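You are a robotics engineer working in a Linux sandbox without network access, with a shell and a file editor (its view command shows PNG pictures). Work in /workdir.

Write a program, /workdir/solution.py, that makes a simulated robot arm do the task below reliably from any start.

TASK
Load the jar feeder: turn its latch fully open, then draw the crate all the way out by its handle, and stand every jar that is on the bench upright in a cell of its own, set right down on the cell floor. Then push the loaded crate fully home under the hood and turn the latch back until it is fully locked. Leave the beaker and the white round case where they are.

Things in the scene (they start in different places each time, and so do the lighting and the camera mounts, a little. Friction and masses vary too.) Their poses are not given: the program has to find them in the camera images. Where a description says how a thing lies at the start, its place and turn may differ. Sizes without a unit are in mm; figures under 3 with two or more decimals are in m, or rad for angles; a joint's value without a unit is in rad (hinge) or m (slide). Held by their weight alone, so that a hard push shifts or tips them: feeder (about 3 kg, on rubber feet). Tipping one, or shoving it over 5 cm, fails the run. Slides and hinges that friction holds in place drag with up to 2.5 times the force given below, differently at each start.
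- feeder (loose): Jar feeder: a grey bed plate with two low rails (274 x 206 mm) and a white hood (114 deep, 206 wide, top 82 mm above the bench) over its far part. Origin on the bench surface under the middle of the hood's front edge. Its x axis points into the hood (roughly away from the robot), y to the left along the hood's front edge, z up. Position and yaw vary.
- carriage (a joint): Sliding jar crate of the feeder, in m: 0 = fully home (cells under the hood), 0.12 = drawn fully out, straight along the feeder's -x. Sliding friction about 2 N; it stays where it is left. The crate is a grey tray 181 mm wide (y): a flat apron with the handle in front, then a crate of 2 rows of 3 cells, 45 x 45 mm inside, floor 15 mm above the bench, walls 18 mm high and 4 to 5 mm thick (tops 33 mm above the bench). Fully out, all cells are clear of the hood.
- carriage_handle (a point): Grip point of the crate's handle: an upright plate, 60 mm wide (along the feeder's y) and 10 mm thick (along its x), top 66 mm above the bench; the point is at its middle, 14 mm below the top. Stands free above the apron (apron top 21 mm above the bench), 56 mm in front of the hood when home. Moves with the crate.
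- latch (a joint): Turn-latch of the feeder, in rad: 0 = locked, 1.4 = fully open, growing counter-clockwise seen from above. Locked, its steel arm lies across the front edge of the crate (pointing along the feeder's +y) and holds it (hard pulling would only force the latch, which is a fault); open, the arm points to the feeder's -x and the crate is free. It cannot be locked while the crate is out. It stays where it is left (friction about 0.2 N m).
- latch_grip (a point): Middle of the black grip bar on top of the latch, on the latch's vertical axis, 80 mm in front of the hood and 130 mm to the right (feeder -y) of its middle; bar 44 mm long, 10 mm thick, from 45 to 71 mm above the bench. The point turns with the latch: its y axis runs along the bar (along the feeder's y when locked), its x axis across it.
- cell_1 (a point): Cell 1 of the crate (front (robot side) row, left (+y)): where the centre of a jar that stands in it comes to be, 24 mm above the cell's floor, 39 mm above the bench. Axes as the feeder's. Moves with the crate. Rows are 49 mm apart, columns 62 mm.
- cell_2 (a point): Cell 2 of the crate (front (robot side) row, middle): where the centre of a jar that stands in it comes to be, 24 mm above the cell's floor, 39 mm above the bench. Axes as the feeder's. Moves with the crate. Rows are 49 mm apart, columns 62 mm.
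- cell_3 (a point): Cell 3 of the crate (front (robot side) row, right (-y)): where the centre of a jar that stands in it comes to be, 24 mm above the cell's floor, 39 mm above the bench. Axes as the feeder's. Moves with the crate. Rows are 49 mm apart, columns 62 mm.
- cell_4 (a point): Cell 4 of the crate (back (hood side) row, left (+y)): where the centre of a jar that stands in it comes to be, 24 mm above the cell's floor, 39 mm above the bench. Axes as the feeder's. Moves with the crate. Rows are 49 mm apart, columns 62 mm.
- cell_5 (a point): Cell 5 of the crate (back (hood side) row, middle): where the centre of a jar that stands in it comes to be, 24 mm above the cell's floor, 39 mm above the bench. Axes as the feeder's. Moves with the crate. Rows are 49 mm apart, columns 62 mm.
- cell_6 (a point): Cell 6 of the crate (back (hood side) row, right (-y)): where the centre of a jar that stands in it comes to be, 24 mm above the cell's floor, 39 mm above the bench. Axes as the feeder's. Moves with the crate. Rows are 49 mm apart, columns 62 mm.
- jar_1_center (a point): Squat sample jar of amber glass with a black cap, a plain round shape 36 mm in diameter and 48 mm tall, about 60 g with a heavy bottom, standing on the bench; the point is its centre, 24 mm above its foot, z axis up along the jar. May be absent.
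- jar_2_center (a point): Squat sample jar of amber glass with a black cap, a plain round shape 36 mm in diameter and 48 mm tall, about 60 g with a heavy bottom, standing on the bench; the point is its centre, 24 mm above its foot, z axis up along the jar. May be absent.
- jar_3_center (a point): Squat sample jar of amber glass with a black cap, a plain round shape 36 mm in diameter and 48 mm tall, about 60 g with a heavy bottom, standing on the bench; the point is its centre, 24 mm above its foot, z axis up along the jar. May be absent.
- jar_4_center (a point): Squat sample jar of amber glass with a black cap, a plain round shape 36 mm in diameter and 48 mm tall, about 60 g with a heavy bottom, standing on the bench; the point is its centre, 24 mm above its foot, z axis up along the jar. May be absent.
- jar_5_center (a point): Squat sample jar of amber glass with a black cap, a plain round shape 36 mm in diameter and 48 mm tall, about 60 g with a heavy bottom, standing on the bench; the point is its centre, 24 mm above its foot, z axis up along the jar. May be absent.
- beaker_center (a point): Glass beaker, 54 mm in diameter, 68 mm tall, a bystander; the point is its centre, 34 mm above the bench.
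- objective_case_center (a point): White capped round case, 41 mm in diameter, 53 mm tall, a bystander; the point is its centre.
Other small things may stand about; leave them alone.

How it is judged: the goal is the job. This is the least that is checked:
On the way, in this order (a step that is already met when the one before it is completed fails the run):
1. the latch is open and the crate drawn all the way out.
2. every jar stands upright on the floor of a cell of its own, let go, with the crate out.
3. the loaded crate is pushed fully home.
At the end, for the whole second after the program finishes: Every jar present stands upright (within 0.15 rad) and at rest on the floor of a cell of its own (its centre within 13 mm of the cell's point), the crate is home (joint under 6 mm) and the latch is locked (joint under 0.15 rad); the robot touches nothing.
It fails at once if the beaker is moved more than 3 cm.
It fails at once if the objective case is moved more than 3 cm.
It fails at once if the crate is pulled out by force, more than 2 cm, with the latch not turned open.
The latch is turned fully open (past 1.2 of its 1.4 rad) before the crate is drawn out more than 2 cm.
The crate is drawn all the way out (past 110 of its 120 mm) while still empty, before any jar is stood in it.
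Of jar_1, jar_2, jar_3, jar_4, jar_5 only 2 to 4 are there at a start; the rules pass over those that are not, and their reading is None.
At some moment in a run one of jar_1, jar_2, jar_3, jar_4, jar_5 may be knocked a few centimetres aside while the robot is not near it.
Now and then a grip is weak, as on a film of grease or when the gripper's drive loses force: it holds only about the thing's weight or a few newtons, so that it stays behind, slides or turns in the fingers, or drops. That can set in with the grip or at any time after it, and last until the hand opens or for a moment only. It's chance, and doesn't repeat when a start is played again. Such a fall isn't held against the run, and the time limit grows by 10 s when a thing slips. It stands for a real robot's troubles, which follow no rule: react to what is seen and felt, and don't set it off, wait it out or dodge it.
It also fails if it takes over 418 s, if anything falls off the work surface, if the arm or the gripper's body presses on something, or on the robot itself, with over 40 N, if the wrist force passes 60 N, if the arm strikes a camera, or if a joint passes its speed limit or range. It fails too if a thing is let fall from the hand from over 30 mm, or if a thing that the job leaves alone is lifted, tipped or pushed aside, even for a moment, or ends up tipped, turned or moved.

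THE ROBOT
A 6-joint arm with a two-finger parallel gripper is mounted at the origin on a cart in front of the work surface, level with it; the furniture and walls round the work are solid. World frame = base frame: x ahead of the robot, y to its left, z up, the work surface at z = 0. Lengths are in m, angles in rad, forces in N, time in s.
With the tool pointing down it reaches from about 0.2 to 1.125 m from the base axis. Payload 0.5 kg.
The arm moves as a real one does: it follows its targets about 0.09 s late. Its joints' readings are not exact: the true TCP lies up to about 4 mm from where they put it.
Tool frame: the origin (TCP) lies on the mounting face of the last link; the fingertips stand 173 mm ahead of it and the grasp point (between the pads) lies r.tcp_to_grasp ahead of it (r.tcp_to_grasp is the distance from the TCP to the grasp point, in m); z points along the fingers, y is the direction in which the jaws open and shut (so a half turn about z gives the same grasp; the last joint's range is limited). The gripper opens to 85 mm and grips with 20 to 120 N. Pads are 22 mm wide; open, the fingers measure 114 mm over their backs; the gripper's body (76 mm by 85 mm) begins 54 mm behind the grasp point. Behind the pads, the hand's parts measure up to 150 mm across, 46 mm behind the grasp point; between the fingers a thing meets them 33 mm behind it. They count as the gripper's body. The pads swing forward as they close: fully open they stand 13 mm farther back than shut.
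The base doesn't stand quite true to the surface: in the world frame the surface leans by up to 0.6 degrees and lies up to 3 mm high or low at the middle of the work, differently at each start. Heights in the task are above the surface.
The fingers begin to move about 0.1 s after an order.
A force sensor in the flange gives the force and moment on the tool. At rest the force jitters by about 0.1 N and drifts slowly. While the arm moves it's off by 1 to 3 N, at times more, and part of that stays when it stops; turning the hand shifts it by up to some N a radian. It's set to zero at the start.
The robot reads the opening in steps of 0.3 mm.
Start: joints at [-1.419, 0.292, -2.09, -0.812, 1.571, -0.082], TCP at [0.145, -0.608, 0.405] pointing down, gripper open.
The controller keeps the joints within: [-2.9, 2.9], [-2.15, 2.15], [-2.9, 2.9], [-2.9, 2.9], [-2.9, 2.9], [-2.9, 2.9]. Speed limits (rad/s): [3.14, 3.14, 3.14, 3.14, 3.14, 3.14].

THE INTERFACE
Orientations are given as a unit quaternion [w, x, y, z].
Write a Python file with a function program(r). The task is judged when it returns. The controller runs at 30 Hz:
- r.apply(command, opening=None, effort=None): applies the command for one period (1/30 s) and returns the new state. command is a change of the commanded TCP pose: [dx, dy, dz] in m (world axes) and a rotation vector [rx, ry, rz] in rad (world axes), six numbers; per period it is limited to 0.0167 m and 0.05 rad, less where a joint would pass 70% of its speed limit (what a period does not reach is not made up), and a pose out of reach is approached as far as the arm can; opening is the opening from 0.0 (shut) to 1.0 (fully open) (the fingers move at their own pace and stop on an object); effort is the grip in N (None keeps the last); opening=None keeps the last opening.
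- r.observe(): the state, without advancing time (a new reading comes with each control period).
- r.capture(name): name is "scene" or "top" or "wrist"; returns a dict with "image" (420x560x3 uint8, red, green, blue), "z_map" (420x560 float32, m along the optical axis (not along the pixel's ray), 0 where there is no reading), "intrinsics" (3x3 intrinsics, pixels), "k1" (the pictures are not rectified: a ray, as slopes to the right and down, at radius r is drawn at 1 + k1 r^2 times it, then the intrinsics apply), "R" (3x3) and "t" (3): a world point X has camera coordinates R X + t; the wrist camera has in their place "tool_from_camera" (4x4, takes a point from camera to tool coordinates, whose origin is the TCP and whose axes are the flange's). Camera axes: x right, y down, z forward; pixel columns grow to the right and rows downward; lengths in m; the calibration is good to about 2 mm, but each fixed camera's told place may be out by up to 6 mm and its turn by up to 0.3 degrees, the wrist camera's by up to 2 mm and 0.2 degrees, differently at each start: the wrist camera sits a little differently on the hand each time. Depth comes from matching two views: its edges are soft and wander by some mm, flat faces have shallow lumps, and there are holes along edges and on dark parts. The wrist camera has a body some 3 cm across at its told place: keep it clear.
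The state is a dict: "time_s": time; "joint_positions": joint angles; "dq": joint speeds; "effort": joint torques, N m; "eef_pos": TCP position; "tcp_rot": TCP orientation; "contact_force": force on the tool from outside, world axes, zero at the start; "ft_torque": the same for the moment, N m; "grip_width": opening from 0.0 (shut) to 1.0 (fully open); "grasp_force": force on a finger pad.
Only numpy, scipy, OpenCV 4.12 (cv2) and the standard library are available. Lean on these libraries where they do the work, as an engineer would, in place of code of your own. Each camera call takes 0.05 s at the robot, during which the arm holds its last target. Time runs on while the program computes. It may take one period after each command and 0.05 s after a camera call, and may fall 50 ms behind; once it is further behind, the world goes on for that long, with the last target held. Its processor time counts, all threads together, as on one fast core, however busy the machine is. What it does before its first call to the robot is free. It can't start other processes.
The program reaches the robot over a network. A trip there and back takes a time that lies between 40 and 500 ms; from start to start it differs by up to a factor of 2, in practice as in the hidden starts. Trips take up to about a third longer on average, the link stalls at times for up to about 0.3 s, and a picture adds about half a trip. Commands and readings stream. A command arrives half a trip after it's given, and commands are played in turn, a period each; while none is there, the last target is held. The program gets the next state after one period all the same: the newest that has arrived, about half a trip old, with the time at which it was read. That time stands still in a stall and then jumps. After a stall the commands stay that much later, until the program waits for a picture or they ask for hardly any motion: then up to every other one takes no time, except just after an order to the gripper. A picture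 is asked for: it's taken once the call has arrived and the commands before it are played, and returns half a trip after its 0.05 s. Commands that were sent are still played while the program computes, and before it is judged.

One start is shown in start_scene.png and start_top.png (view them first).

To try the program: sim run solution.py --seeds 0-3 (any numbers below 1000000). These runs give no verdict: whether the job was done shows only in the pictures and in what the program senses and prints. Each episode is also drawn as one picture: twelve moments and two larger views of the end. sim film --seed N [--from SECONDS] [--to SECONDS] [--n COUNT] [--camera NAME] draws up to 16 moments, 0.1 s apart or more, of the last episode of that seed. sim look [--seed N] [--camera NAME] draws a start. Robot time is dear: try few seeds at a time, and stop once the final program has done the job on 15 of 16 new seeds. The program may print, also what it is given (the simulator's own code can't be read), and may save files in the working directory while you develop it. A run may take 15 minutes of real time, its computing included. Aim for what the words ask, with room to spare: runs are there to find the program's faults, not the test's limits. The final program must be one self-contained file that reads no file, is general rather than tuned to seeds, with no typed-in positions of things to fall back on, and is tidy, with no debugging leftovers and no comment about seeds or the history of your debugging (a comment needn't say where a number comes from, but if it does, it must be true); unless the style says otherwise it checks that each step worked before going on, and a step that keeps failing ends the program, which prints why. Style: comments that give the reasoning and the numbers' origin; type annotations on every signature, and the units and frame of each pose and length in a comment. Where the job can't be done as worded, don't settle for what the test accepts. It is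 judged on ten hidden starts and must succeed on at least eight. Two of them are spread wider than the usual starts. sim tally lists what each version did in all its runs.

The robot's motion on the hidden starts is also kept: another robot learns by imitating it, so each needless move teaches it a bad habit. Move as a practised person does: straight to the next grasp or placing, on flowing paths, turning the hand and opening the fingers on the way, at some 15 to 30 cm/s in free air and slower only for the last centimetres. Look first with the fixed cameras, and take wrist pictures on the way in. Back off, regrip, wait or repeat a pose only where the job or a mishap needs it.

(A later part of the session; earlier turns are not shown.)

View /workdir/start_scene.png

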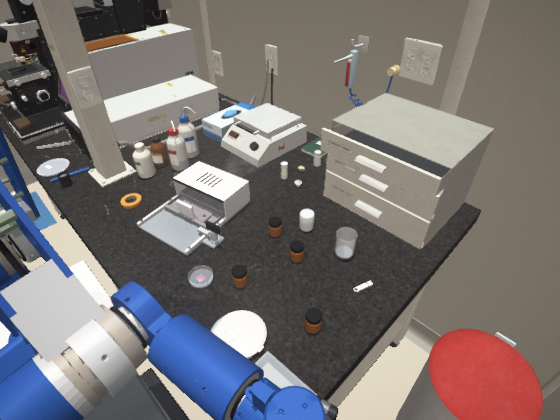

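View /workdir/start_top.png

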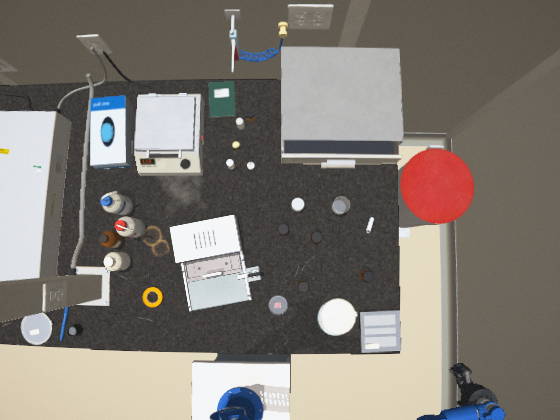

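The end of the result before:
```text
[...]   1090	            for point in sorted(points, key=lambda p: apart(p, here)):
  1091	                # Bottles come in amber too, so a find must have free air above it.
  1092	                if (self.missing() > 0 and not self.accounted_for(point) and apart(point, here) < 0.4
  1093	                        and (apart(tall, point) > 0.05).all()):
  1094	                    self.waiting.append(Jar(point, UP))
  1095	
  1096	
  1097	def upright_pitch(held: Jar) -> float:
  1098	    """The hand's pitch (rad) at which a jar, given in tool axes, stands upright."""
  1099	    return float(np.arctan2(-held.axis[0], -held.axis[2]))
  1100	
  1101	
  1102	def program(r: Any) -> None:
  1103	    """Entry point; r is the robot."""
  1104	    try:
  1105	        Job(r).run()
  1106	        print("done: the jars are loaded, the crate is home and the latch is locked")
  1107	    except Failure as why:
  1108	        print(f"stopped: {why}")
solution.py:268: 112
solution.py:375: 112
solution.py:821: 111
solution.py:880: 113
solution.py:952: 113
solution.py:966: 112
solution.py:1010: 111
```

```bash
cd /workdir && cat -n solution.py | sed -n 1,560p
```

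```bash
cd /workdir && cat -n solution.py | sed -n 560,1120p
```

```text
     1	"""Load the jar feeder: unlatch, draw the crate, stand the jars in it, push it home, lock.
     2	
     3	The top camera gives the layout to about a centimetre. Each grasp and each placing is then aimed
     4	from one wrist picture taken on the way in, and that picture also checks the step before it.
     5	
     6	Conventions (lengths in m, angles in rad, forces in N, times in s):
     7	  world frame   the robot's base frame, z up
     8	  height        distance above the bench, whose plane is fitted anew in every picture
     9	  flat pose     [x, y, yaw] in the world frame
    10	  hand pose     [x, y, z, yaw, pitch] in the world frame: the point between the shut fingertips,
    11	                the heading of the tool's x axis (the camera's side) and the lean of the hand
    12	                towards that heading, about the jaw axis (0 = fingers straight down)
    13	  feeder frame  as in the task: under the hood's front edge, x into the hood, y to the left
    14	"""
    15	from __future__ import annotations
    16	
    17	from collections import deque
    18	from contextlib import suppress
    19	from itertools import product
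    20	from typing import Any, Callable, NamedTuple, Sequence
    21	
    22	import cv2
    23	import numpy as np
    24	from scipy.optimize import least_squares
    25	from scipy.spatial.transform import Rotation
    26	
    27	Array = np.ndarray
    28	cv2.setNumThreads(1)  # all threads count against the clock, so more of them gain nothing
    29	
    30	# ---- The robot (from its description; m in the tool frame) ----
    31	PERIOD = 1 / 30
    32	TIP = 0.173  # TCP to the shut fingertips
    33	STROKE = 0.085  # gap between the pads, fully open
    34	PAD_HALF_WIDTH = 0.011
    35	# Fitted to logged joint angles and poses (m): shoulder height, the arm plane's offset from the
    36	# base axis, TCP to wrist centre, and wrist centre to joint 4.
    37	SHOULDER_Z, ARM_OFFSET, WRIST_BACK, WRIST_LINK = 0.242, 0.051, 0.038, 0.147
    38	
    39	# ---- The things (from the task unless marked as measured; m in the feeder frame, or heights) ----
    40	HOOD_X = 0.056  # middle of the hood's top, which was measured to run from x = -3 to 115 mm
    41	LATCH_XY = (-0.080, -0.130)
    42	LATCH_OPEN = 1.4  # rad
    43	HANDLE_X = -0.056  # with the crate home
    44	CRATE_X = 0.052  # middle of the six cells with the crate home; measured, 108 mm behind the handle
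    45	TRAVEL = 0.120
    46	PLATE_THICKNESS = 0.010  # of the handle and of the latch's bar
    47	CELL_FLOOR = 0.015
    48	# Cell number -> centre relative to the middle of the crate: rows 49 mm, columns 62 mm apart.
    49	CELLS = {3 * row + col + 1: (0.049 * (row - 0.5), 0.062 * (1 - col))
    50	         for row in range(2) for col in range(3)}
    51	JAR_RADIUS, JAR_LENGTH = 0.018, 0.048
    52	CAP_LENGTH = 0.016  # the black part; estimated from wrist pictures
    53	
    54	# ---- How to move ----
    55	HOVER = 0.110  # fingertip height in travel: 28 mm over the hood, the tallest part of the feeder
    56	CARRY = 0.122  # the same with a jar, whose foot hangs 24 mm lower: 16 mm over the hood
    57	# m/s across free air, up and down, and over the last centimetres. A sinking hand was measured
    58	# to swing outwards by 1 mm for every 0.05 m/s, and a cell leaves a jar only 4.5 mm.
    59	FAST, NEAR, SLOW = 0.28, 0.18, 0.04
    60	POISE = 0.032  # a jar is looked at this far over its resting place: 14 mm over a cell's walls
    61	TURN_RATE = 1.2  # rad/s, inside the controller's 1.5 with room for the base joint's share
    62	PLATE_GAP = 0.030  # pads 10 mm clear of a plate, and the knuckles clear of the hood
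    63	JAR_GAP = 0.048  # pads 6 mm clear of a jar, and the fingers' backs clear of the next column
    64	LATCH_GRIP = 45.0  # across 22 mm pads this gives 1 N m, twice the latch's worst friction
    65	LIGHT_GRIP = 20.0  # the least there is: ample for a 60 g jar, and for the crate's 5 N drag
    66	PUSH_GAP = 0.016  # loosely round the handle, so that one pad pushes
    67	OVERTRAVEL = 0.004  # past an end stop: the arm was measured to give 3 mm to the crate's drag alone
    68	# How far the hand may lean (rad): to take a jar, to put it in a cell, where it would crowd the
    69	# hood and the other jars, and to stand it on the bench, where its body comes down to 2 cm.
    70	MAX_GRASP_PITCH, MAX_CELL_PITCH, MAX_BENCH_PITCH = 0.8, 0.35, 1.0
    71	MIN_ROOM = 0.002  # between the hand and anything else; the hand's outline is drawn on the large side
    72	TRIES = 4
    73	
    74	
    75	class Failure(Exception):
    76	    """A step cannot be done; the text says why."""
    77	
    78	
    79	# ================================ Geometry ================================
    80	
    81	UP = np.array([0.0, 0.0, 1.0])
    82	
    83	
    84	def spin(yaw: float) -> Array:
    85	    """2x2 rotation by yaw (rad)."""
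    86	    return np.array([[np.cos(yaw), -np.sin(yaw)], [np.sin(yaw), np.cos(yaw)]])
    87	
    88	
    89	def compose(frame: Array, x: float, y: float, yaw: float = 0.0) -> Array:
    90	    """World flat pose of (x, y, yaw), which is given in the flat pose `frame` (m, rad)."""
    91	    return np.array([*(frame[:2] + spin(frame[2]) @ [x, y]), frame[2] + yaw])
    92	
    93	
    94	def local(frame: Array, points: Array) -> Array:
    95	    """x and y (m) of world points in the flat pose `frame`."""
    96	    return (points[..., :2] - frame[:2]) @ spin(frame[2])
    97	
    98	
    99	def apart(a: Array, b: Array) -> Array:
   100	    """Horizontal distance (m) between world points."""
   101	    return np.linalg.norm(a[..., :2] - b[..., :2], axis=-1)
   102	
   103	
   104	def hand_rotation(pose: Array) -> Rotation:
   105	    """Tool-to-world rotation of a hand pose."""
   106	    return Rotation.from_euler("ZYX", [pose[3], pose[4], np.pi])
   107	
   108	
   109	def backed_off(pose: Array, distance: float) -> Array:
   110	    """The hand pose `distance` (m) back along the fingers."""
   111	    return pose - np.r_[hand_rotation(pose).apply([0, 0, distance]), 0, 0]
   112	
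   113	
   114	def at_z(pose: Array, z: float) -> Array:
   115	    """The hand pose straight above or below `pose`, at world z (m)."""
   116	    return np.r_[pose[:2], z, pose[3:]]
   117	
   118	
   119	def hand_room(pose: Array, obstacles: Array) -> float:
   120	    """Room (m) between world points and the hand, open for a jar, as it sinks from hover to a pose."""
   121	    rotation = hand_rotation(pose).as_matrix()
   122	    points = (obstacles - pose[:3]) @ rotation
   123	    points = points[np.abs(points[:, 1]) < 0.085]
   124	    # Upright, the sinking hand sweeps out longer boxes. Leaning, it is tested at several heights.
   125	    longer, lifts = (0.0, np.arange(0, HOVER, 0.012)) if pose[4] else (HOVER, np.zeros(1))
   126	    x, y, z = (points - lifts[:, None, None] * rotation[2]).transpose(2, 0, 1)
   127	    pad = JAR_GAP / 2
   128	    # Boxes round the hand as described: offset from the box's middle in tool x and y, its half
   129	    # sizes, and how far behind the fingertips it begins and ends (m).
   130	    boxes = [(x, np.abs(y) - pad - 0.007, 0.011, 0.008, 0.0, 0.040),  # fingers
   131	             (x, y, 0.020, pad + 0.033, 0.040, 0.070),  # finger links
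   132	             (x, y, 0.038, 0.070, 0.070, TIP),  # body and knuckles
   133	             (x - 0.072, y + 0.023, 0.020, 0.020, 0.120, 0.165),  # camera
   134	             (x, y, 0.055, 0.055, TIP, 0.260)]  # wrist
   135	    room = np.min([np.linalg.norm(np.maximum([np.abs(u) - half_u, np.abs(v) - half_v,
   136	                                              np.maximum(z + begin, -z - end - longer)], 0), axis=0)
   137	                   for u, v, half_u, half_v, begin, end in boxes], axis=(0, 1))
   138	    return float(np.partition(np.r_[room, [1.0] * 3], 2)[2])  # two stray points do not count
   139	
   140	
   141	def forearm_room(pose: Array, obstacles: Array) -> float:
   142	    """Room (m) round joint 4, which swings down and in when the hand leans towards the base."""
   143	    wrist, fingers = backed_off(pose, TIP + WRIST_BACK)[:3], hand_rotation(pose).apply(UP)
   144	    bearing = np.arctan2(wrist[1], wrist[0]) - np.arcsin(ARM_OFFSET / np.hypot(*wrist[:2]))
   145	    link = np.cross([-np.sin(bearing), np.cos(bearing), 0], fingers)
   146	    joint = wrist + WRIST_LINK * link / np.linalg.norm(link)
   147	    if np.hypot(joint[:2] @ spin(bearing)[:, 0], joint[2] - SHOULDER_Z) < 0.17:
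   148	        return 0.0  # the elbow's limit is at 0.156 m
   149	    distance = np.hypot(apart(obstacles, joint), np.maximum(joint[2] - obstacles[:, 2], 0))
   150	    return float(distance.min(initial=joint[2]) - 0.08)  # a generous guess at the housing's radius
   151	
   152	
   153	def roomiest(options: Sequence[tuple[Array, float]], obstacles: Array) -> tuple[Array, float]:
   154	    """Of (hand pose, cost in m of room) pairs, the best pose and the room (m) it has.
   155	
   156	    Room beyond 12 mm, about the top camera's error, is not worth any extra motion."""
   157	    options = sorted(options, key=lambda option: option[1])
   158	    best, best_room, best_value = options[0][0], 0.0, -np.inf
   159	    for pose, cost in options:
   160	        if 0.012 - cost <= best_value:
   161	            break
   162	        nearby = obstacles[apart(obstacles, pose) < 0.38]
   163	        room = min(hand_room(pose, nearby), forearm_room(pose, nearby))
   164	        if room >= MIN_ROOM and min(room, 0.012) - cost > best_value:
   165	            best, best_room, best_value = pose, room, min(room, 0.012) - cost
   166	    return best, best_room
   167	
   168	
   169	# ================================ Seeing ================================
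   170	
   171	class Part(NamedTuple):
   172	    """A level top face, to be found by its outline."""
   173	    name: str
   174	    level: float  # height of the face (m)
   175	    half: tuple[float, float]  # half extents along its own x and y (m)
   176	    outside: Callable[[Array, Array], Array]  # signed distance of (x, y) from the outline (m)
   177	
   178	
   179	def plate(name: str, level: float, half_x: float, half_y: float) -> Part:
   180	    """A rectangular top face (m)."""
   181	    return Part(name, level, (half_x, half_y),
   182	                lambda x, y: np.maximum(np.abs(x) - half_x, np.abs(y) - half_y))
   183	
   184	
   185	def outside_walls(x: Array, y: Array) -> Array:
   186	    """Signed distance (m, crate's frame) from the 4 mm walls round the 45 mm cells."""
   187	    return np.min([np.abs(np.maximum(np.abs(x - cx), np.abs(y - cy)) - 0.0245) - 0.002
   188	                   for cx, cy in CELLS.values()], axis=0)
   189	
   190	
   191	HOOD = plate("hood", 0.082, 0.059, 0.103)
   192	BAR = plate("latch", 0.071, 0.005, 0.022)
   193	HANDLE = plate("handle", 0.066, 0.005, 0.030)
   194	WALLS = Part("crate", 0.033, (0.051, 0.089), outside_walls)
   195	CAP = Part("jar", JAR_LENGTH, (JAR_RADIUS, JAR_RADIUS), lambda x, y: np.hypot(x, y) - JAR_RADIUS)
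   196	
   197	
   198	class Jar(NamedTuple):
   199	    """A jar's pose, in the world frame unless said otherwise."""
   200	    centre: Array  # m
   201	    axis: Array  # unit vector from foot to cap
   202	
   203	    def tilt(self) -> float:
   204	        """Angle (rad) from upright."""
   205	        return float(np.arccos(np.clip(self.axis[2], -1, 1)))
   206	
   207	    def outside(self, points: Array) -> Array:
   208	        """Signed distance (m) of points from the jar's surface."""
   209	        offset = points - self.centre
   210	        along = offset @ self.axis
   211	        excess = np.array([np.linalg.norm(offset - along[:, None] * self.axis, axis=1) - JAR_RADIUS,
   212	                           np.abs(along) - JAR_LENGTH / 2])
   213	        return np.linalg.norm(np.maximum(excess, 0), axis=0) + np.minimum(excess.max(0), 0)
   214	
   215	
   216	_rays: dict[bytes, Array] = {}
   217	
   218	
   219	def camera_points(shot: dict[str, Any]) -> Array:
   220	    """Camera-frame point (m) of every pixel; NaN where there is no depth."""
   221	    depth, key = shot["z_map"], shot["intrinsics"].tobytes()
   222	    if key not in _rays:
   223	        rows, cols = np.indices(depth.shape, dtype=np.float32)
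   224	        slopes = cv2.undistortPoints(np.dstack([cols, rows]).reshape(-1, 1, 2),
   225	                                     shot["intrinsics"], np.array([shot["k1"], 0, 0, 0]))
   226	        _rays[key] = np.dstack([slopes.reshape(*depth.shape, 2), np.ones_like(depth)])
   227	    return _rays[key] * np.where(depth > 0, depth, np.nan)[..., None]
   228	
   229	
   230	def grid(half: Sequence[float], step: float) -> Array:
   231	    """x and y (m) of a grid centred on zero, as an array of shape (2, nx, ny)."""
   232	    nx, ny = (round(h / step) for h in half)
   233	    return np.mgrid[-nx:nx + 1, -ny:ny + 1] * step
   234	
   235	
   236	def peak(values: Sequence[float], i: int) -> float:
   237	    """Fractional index of the top of the parabola through values[i] and its neighbours."""
   238	    if not 0 < i < len(values) - 1:
   239	        return float(i)
   240	    bend = values[i - 1] - 2 * values[i] + values[i + 1]
   241	    return i + (0.5 * (values[i - 1] - values[i + 1]) / bend if bend < 0 else 0.0)
   242	
   243	
   244	class View:
   245	    """One picture, with the world point and the height of every pixel."""
   246	
   247	    def __init__(self, shot: dict[str, Any], rotation: Array, origin: Array, noise: float,
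   248	                 sag: float) -> None:
   249	        """rotation, origin (m): camera to world. noise: how far a height may be off (m).
   250	        sag: how far the blurred depth has sunk at the very edge of a top face (m)."""
   251	        self.shot, self.rotation, self.origin = shot, rotation, origin
   252	        self.noise, self.sag = noise, sag
   253	        self.step = noise / 3  # grid for outlines (m), a little under a pixel on the bench
   254	        self.points = camera_points(shot) @ np.float32(rotation.T) + np.float32(origin)
   255	        self.brightness = cv2.cvtColor(shot["image"], cv2.COLOR_RGB2GRAY)
   256	        self.plane = self._fit_bench()
   257	        slope_x, slope_y, offset = np.float32(self.plane)
   258	        self.height = self.points @ np.float32([-slope_x, -slope_y, 1]) - offset
   259	        self.hand = np.zeros(self.height.shape, bool)  # pixels that show the robot's own hand
   260	
   261	    def _fit_bench(self) -> Array:
   262	        """[a, b, c] of the bench z = a x + b y + c (world, m): the dark plane near z = 0."""
   263	        low = np.abs(self.points[::5, ::5, 2]) < 0.02
   264	        if low.sum() < 200:
   265	            raise Failure("the bench is not in the picture")
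   266	        # The cameras set their own exposure, so dark means dark among the things that low.
   267	        shades = self.brightness[::5, ::5]
< truncated lines 268-323 >
...it should be")
   324	        return pose
   325	
   326	    def hood(self) -> Array:
   327	        """Flat pose of the hood's top: the bright face at its height that is nearest in size."""
   328	        mask = (np.abs(self.height - HOOD.level) < 1.5 * self.noise) & (self.brightness > 120)
   329	        _, labels, stats, _ = cv2.connectedComponentsWithStats(
   330	            cv2.morphologyEx(np.uint8(mask), cv2.MORPH_OPEN, np.ones((2, 2))))
   331	        faces = []
   332	        for label in 1 + np.flatnonzero(stats[1:, cv2.CC_STAT_AREA] > 500):
   333	            centre, (a, b), angle = cv2.minAreaRect(self.points[(labels == label) & mask, :2])
   334	            # Along the short side, and of its two senses the one that points away from the robot.
   335	            yaw = (np.radians(angle) + (0 if a > b else np.pi / 2)) % np.pi - np.pi / 2
   336	            faces.append((np.abs(np.sort([a, b]) - np.multiply(HOOD.half, 2)).sum(), *centre, yaw))
   337	        if not faces or min(faces)[0] > 0.05:
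   338	            raise Failure("the feeder's hood is not to be seen")
   339	        return self.match(HOOD, np.array(min(faces)[1:]), 0.008, np.linspace(-0.04, 0.04, 5))
   340	
   341	    def standing_jars(self, middle: Array, half: Sequence[float], floor: float = 0.0) -> list[Jar]:
   342	        """Jars in a box (world, m), upright on a floor of that height (m): dark discs at a cap's."""
   343	        frame, level = np.r_[middle[:2], 0.0], floor + CAP.level
   344	        evidence, height, shade = (self.overhead(picture, frame, half, level) for picture in
   345	                                   (self.evidence(level), self.height, self.brightness))
   346	        radius = np.hypot(*grid((0.028, 0.028), self.step))
   347	        disc, ring = radius < 0.013, (radius > 0.022) & (radius < 0.028)  # the rim itself is blurred
   348	        face, surround = (cv2.filter2D(evidence, -1, k / k.sum()) for k in (disc, ring))
   349	        # In trials jars scored over 1.9 of 2 from above, and other dark things as tall under 1.5.
   350	        outline = cv2.filter2D(evidence, -1, self.template(CAP)) * (face - surround > 1.55)
   351	        peaks = (outline > 0) & (outline == cv2.dilate(outline, np.ones(radius.shape, np.uint8)))
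   352	        jars, n = [], round(0.008 / self.step)
   353	        for i, j in np.argwhere(peaks):
   354	            top = np.s_[max(i - n, 0):i + n + 1, max(j - n, 0):j + n + 1]
   355	            if abs(np.nanmedian(height[top]) - level) < 0.9 * self.noise and np.median(shade[top]) < 190:
   356	                xy = middle[:2] + (np.array([i, j]) - np.array(peaks.shape) // 2) * self.step
   357	                jars.append(Jar(np.r_[xy, self.bench(xy) + floor + JAR_LENGTH / 2], UP))
   358	        return jars
   359	
   360	    def smooth(self) -> Array:
   361	        """Pixels away from depth edges, where the camera makes up points in mid-air."""
   362	        jump = cv2.morphologyEx(np.nan_to_num(self.height), cv2.MORPH_GRADIENT, np.ones((3, 3)))
   363	        return (jump < 3.5 * self.noise) & np.isfinite(self.height)
   364	
   365	    def obstacles(self, trusted: Array | bool = True) -> Array:
   366	        """World points (m) of what stands up from the bench in the trusted pixels, one a 4 mm cube."""
   367	        points = self.points[trusted & ~self.hand & (self.height > 2.5 * self.noise)]
   368	        cubes = np.int64(points // 0.004) @ [1 << 40, 1 << 20, 1]
   369	        return points[np.unique(cubes, return_index=True)[1]]
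   370	
   371	    def amber(self) -> Array:
   372	        """Pixels with the colour of the jars' glass, off the bench (stains have it too)."""
   373	        hsv = cv2.cvtColor(self.shot["image"], cv2.COLOR_RGB2HSV)
   374	        # Brown in the shade, and on to yellow where it is overexposed.
   375	        glass = cv2.inRange(hsv, (6, 100, 35), (16, 255, 255)) | cv2.inRange(hsv, (6, 140, 200), (32, 255, 255))
   376	        return (glass > 0) & ~self.hand & (self.height > self.noise)
   377	
   378	    def amber_spots(self) -> list[Array]:
   379	        """World centres (m) of the amber patches that are low and small enough to be on a jar."""
   380	        amber = self.amber()
   381	        _, labels, stats, _ = cv2.connectedComponentsWithStats(
   382	            cv2.morphologyEx(np.uint8(amber), cv2.MORPH_CLOSE, np.ones((3, 3))))
   383	        spots = []
   384	        for label in 1 + np.flatnonzero(stats[1:, cv2.CC_STAT_AREA] >= 20):
   385	            points = self.points[(labels == label) & amber]
   386	            spot = np.median(points, axis=0)
   387	            size = np.percentile(np.linalg.norm(points - spot, axis=1), 90)
   388	            top = np.percentile(points[:, 2], 90) - self.bench(spot)
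   389	            if 0.008 < size < 0.030 and JAR_RADIUS < top < HOOD.level + JAR_LENGTH:
   390	                spots.append(spot.astype(float))
   391	        return spots
   392	
   393	    def fallen_jar(self, spot: Array) -> Jar | None:
   394	        """The jar, however it lies, whose glass is seen at a world point (m)."""
   395	        distance, amber = np.linalg.norm(self.points - np.float32(spot), axis=-1), self.amber()
   396	        glass = thin(self.points[amber & (distance < 0.028)], 150)
   397	        # The cap: near, dark, and high enough not to be a shadow on what the jar rests on.
   398	        black = self.brightness < np.median(self.brightness[np.abs(self.height) < self.noise]) + 40
   399	        cap = thin(self.points[black & ~amber & ~self.hand & self.smooth() & (distance < 0.045)
   400	                               & (self.points[..., 2] > spot[2] - 0.015)], 100)
   401	        ray = (spot - self.origin) / np.linalg.norm(spot - self.origin)
   402	        axes = [UP] + [Rotation.from_euler("yz", angles).apply(UP)
   403	                       for angles in product((0.8, 1.6), np.arange(5) * 0.4 * np.pi)]
   404	        fits = [fit_jar(Jar(spot + 0.012 * ray + 0.008 * axis, axis), glass, cap) for axis in axes]
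   405	        # Its bottom being heavy, a jar is believed to be cap down only on clear evidence.
   406	        jar, _ = min(fits, key=lambda fit: fit[1] * (1.5 if fit[0].tilt() > 1.9 else 1.0))
   407	        return jar if np.median(np.abs(jar.outside(glass))) < 0.0015 else None
   408	
   409	
   410	def thin(points: Array, count: int) -> Array:
   411	    """About `count` of the points, evenly picked."""
   412	    return points[::max(1, len(points) // count)].astype(float)
   413	
   414	
   415	def fit_jar(guess: Jar, points: Array, cap: Array | None = None) -> tuple[Jar, float]:
   416	    """Fit a jar to surface points (m, any one frame); returns it with the misfit.
   417	
   418	    If points of the cap are given apart, `points` are of the glass, which tells the ends apart."""
   419	    sideways = np.linalg.svd(guess.axis[None])[2][1:]
   420	    seam = JAR_LENGTH / 2 - CAP_LENGTH
   421	
   422	    def posed(change: Array) -> Jar:
   423	        """The guess, shifted by change[:3] (m) and leaned by moving its cap by change[3:] (m)."""
   424	        axis = guess.axis + change[3:] @ sideways / (JAR_LENGTH / 2)
   425	        return Jar(guess.centre + change[:3], axis / np.linalg.norm(axis))
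   426	
   427	    def misfit(change: Array) -> Array:
   428	        """How far (m) each point is from the part of the surface it belongs on."""
   429	        jar = posed(change)
   430	        if cap is None:
   431	            return jar.outside(points)
   432	        return np.r_[jar.outside(points), np.maximum((points - jar.centre) @ jar.axis - seam, 0),
   433	                     np.hypot(jar.outside(cap), np.minimum((cap - jar.centre) @ jar.axis - seam, 0))]
   434	
   435	    change = np.zeros(5)
   436	    for loss, scale in (("soft_l1", 0.002), ("cauchy", 0.001)):  # draw it in, then drop the strays
   437	        fit = least_squares(misfit, change, loss=loss, f_scale=scale, x_scale=0.005, max_nfev=12,
   438	                            ftol=1e-3, gtol=None)
   439	        change = fit.x
   440	    return posed(change), float(fit.cost)
   441	
   442	
   443	# ================================ Moving ================================
   444	
   445	Leg = tuple[Array, float]  # a hand pose to go to, and the speed on the way there (m/s)
   446	
   447	
   448	class Arm:
   449	    """Smooth motion, the gripper and the cameras.
   450	
   451	    Readings are up to half a second old by the time a reaction to them takes effect, so motions
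   452	    are aimed by sight and the forces only confirm them."""
   453	
   454	    def __init__(self, robot: Any) -> None:
   455	        self.robot = robot
   456	        self.state = robot.observe()
   457	        self.pose = self.measured()  # the hand pose last commanded
   458	        self.looks = 0
   459	        self.camera_shift: Array | None = None  # true less told camera place (m, tool frame)
   460	
   461	    def measured(self) -> Array:
   462	        """The hand pose in the newest reading."""
   463	        rotation = Rotation.from_quat(self.state["tcp_rot"], scalar_first=True)
   464	        return np.r_[self.state["eef_pos"] + rotation.apply([0, 0, TIP]), rotation.as_euler("ZYX")[:2]]
   465	
   466	    def gap(self) -> float:
   467	        """Distance between the pads (m) in the newest reading."""
   468	        return self.state["grip_width"] * STROKE
   469	
   470	    def step(self, pose: Array, gap: float | None = None, grip: float | None = None) -> None:
   471	        """Command a hand pose for one period, and optionally a gap (m) and a grip (N)."""
   472	        shift = backed_off(pose, TIP)[:3] - backed_off(self.pose, TIP)[:3]
   473	        turn = (hand_rotation(pose) * hand_rotation(self.pose).inv()).as_rotvec()
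   474	        self.state = self.robot.apply(np.r_[shift, turn], None if gap is None else gap / STROKE, grip)
   475	        self.pose = pose
   476	
   477	    def wait(self, seconds: float, until: Callable[[], bool] = lambda: False) -> bool:
   478	        """Keep still for some time, or until a condition holds; says whether it does."""
   479	        for _ in range(round(seconds / PERIOD)):
   480	            if until():
   481	                return True
   482	            self.step(self.pose)
   483	        return until()
   484	
   485	    def move(self, legs: Sequence[Leg], blend: float, stop: Callable[[], bool] = lambda: False,
   486	             gap: float | None = None) -> bool:
   487	        """Run through the legs in one sweep; says whether it got to the end without `stop`.
   488	
   489	        The polyline is averaged over `blend` seconds, which rounds its corners and eases the
   490	        start and the end. The fingers go to `gap` (m) as the last leg begins."""
   491	        line, last_leg = [self.pose], 0
   492	        for goal, speed in legs:
   493	            change, last_leg = goal - line[-1], len(line)
   494	            seconds = max(np.linalg.norm(change[:3]) / speed, np.linalg.norm(change[3:]) / TURN_RATE)
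   495	            line.extend(np.linspace(line[-1], goal, max(1, int(np.ceil(seconds / PERIOD))) + 1)[1:])
   496	        weights = np.hanning(round(blend / PERIOD) + 2)[1:-1]
   497	        recent = deque([self.pose] * len(weights), len(weights))
   498	        for i, target in enumerate(line[1:] + [line[-1]] * (len(weights) - 1), 1):
   499	            if stop():
   500	                self._brake(weights, recent)
   501	                return False
   502	            recent.append(target)
   503	            self.step(np.average(recent, 0, weights), gap if i == last_leg + len(weights) // 2 else None)
   504	        return True
   505	
   506	    def _brake(self, weights: Array, recent: deque[Array]) -> None:
   507	        """Run the present speed down to nothing at about 1.5 m/s^2."""
   508	        recent.append(recent[-1])
   509	        change = np.average(recent, 0, weights) - self.pose
   510	        for share in np.linspace(1, 0, round(np.linalg.norm(change[:3]) / 1.5 / PERIOD ** 2) + 2)[1:-1]:
   511	            self.step(self.pose + share * change)
   512	
   513	    def travel(self, goal: Array, over: float, gap: float | None = None,
   514	               stop: Callable[[], bool] = lambda: False) -> bool:
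   515	        """Sweep to a hand pose at world z `over` (m), turning and setting the gap (m) on the way."""
   516	        legs = [(at_z(self.pose, over), NEAR)] if over > self.pose[2] + 0.003 else []
   517	        legs.append((at_z(goal, over), FAST))
   518	        if goal[2] < over:
   519	            legs.append((goal, NEAR))
   520	        return self.move(legs, 0.6, stop, gap)
   521	
   522	    def reach(self, goal: Array) -> None:
   523	        """Sink to a hand pose, slowly over the last centimetre."""
   524	        change = goal - self.pose
   525	        # A small correction is made while sinking, a large one before the fingers are among things.
   526	        small = np.linalg.norm(change[:2]) < 0.03 and np.linalg.norm(change[3:]) < 0.2
   527	        self.move([(at_z(goal, self.pose[2] - 0.02 * small), NEAR), (at_z(goal, goal[2] + 0.008), NEAR),
   528	                   (goal, SLOW)], 0.4)
   529	
   530	    def arrive(self) -> None:
   531	        """Wait until the readings show the arm at rest at the end of its commands."""
   532	        def at_rest() -> bool:
   533	            """Still, and no further from the command than a contact can hold it."""
   534	            error = self.measured() - self.pose
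   535	            return bool(np.abs(self.state["dq"]).max() < 0.02 and np.linalg.norm(error[:3]) < 0.008
   536	                        and np.abs(error[3:]).max() < 0.05)
   537	        self.wait(1.5, at_rest)
   538	
   539	    def close(self, grip: float, width: float) -> bool:
   540	        """Grip (N); says whether the pads stopped on something `width` (m) thick."""
   541	        self.step(self.pose, 0.0, grip)
   542	        self.wait(1.5, lambda: self.gap() < width + 0.002)
   543	        self.wait(0.13, lambda: self.state["grasp_force"] > grip / 2)  # or they close on past it
   544	        return self.holds(width)
   545	
   546	    def holds(self, width: float) -> bool:
   547	        """Whether the pads are `width` (m) apart; squeezed, they read about 1 mm less."""
   548	        return abs(self.gap() + 0.001 - width) < 0.004
   549	
   550	    def release(self, gap: float) -> None:
   551	        """Open to a gap (m). The pads are off after 0.2 s, and the next move starts gently."""
   552	        self.step(self.pose, min(max(gap, self.gap() + 0.010), STROKE))
   553	        self.wait(0.17)
   554	
   555	    def look_fixed(self, name: str) -> View:
   556	        """A picture from a fixed camera, whose heights were seen to scatter by up to 8 mm."""
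   557	        shot = self.robot.capture(name)
   558	        return View(shot, shot["R"].T, -shot["R"].T @ shot["t"], noise=0.008, sag=0.022)
   559	
   560	    def look(self) -> View:
```

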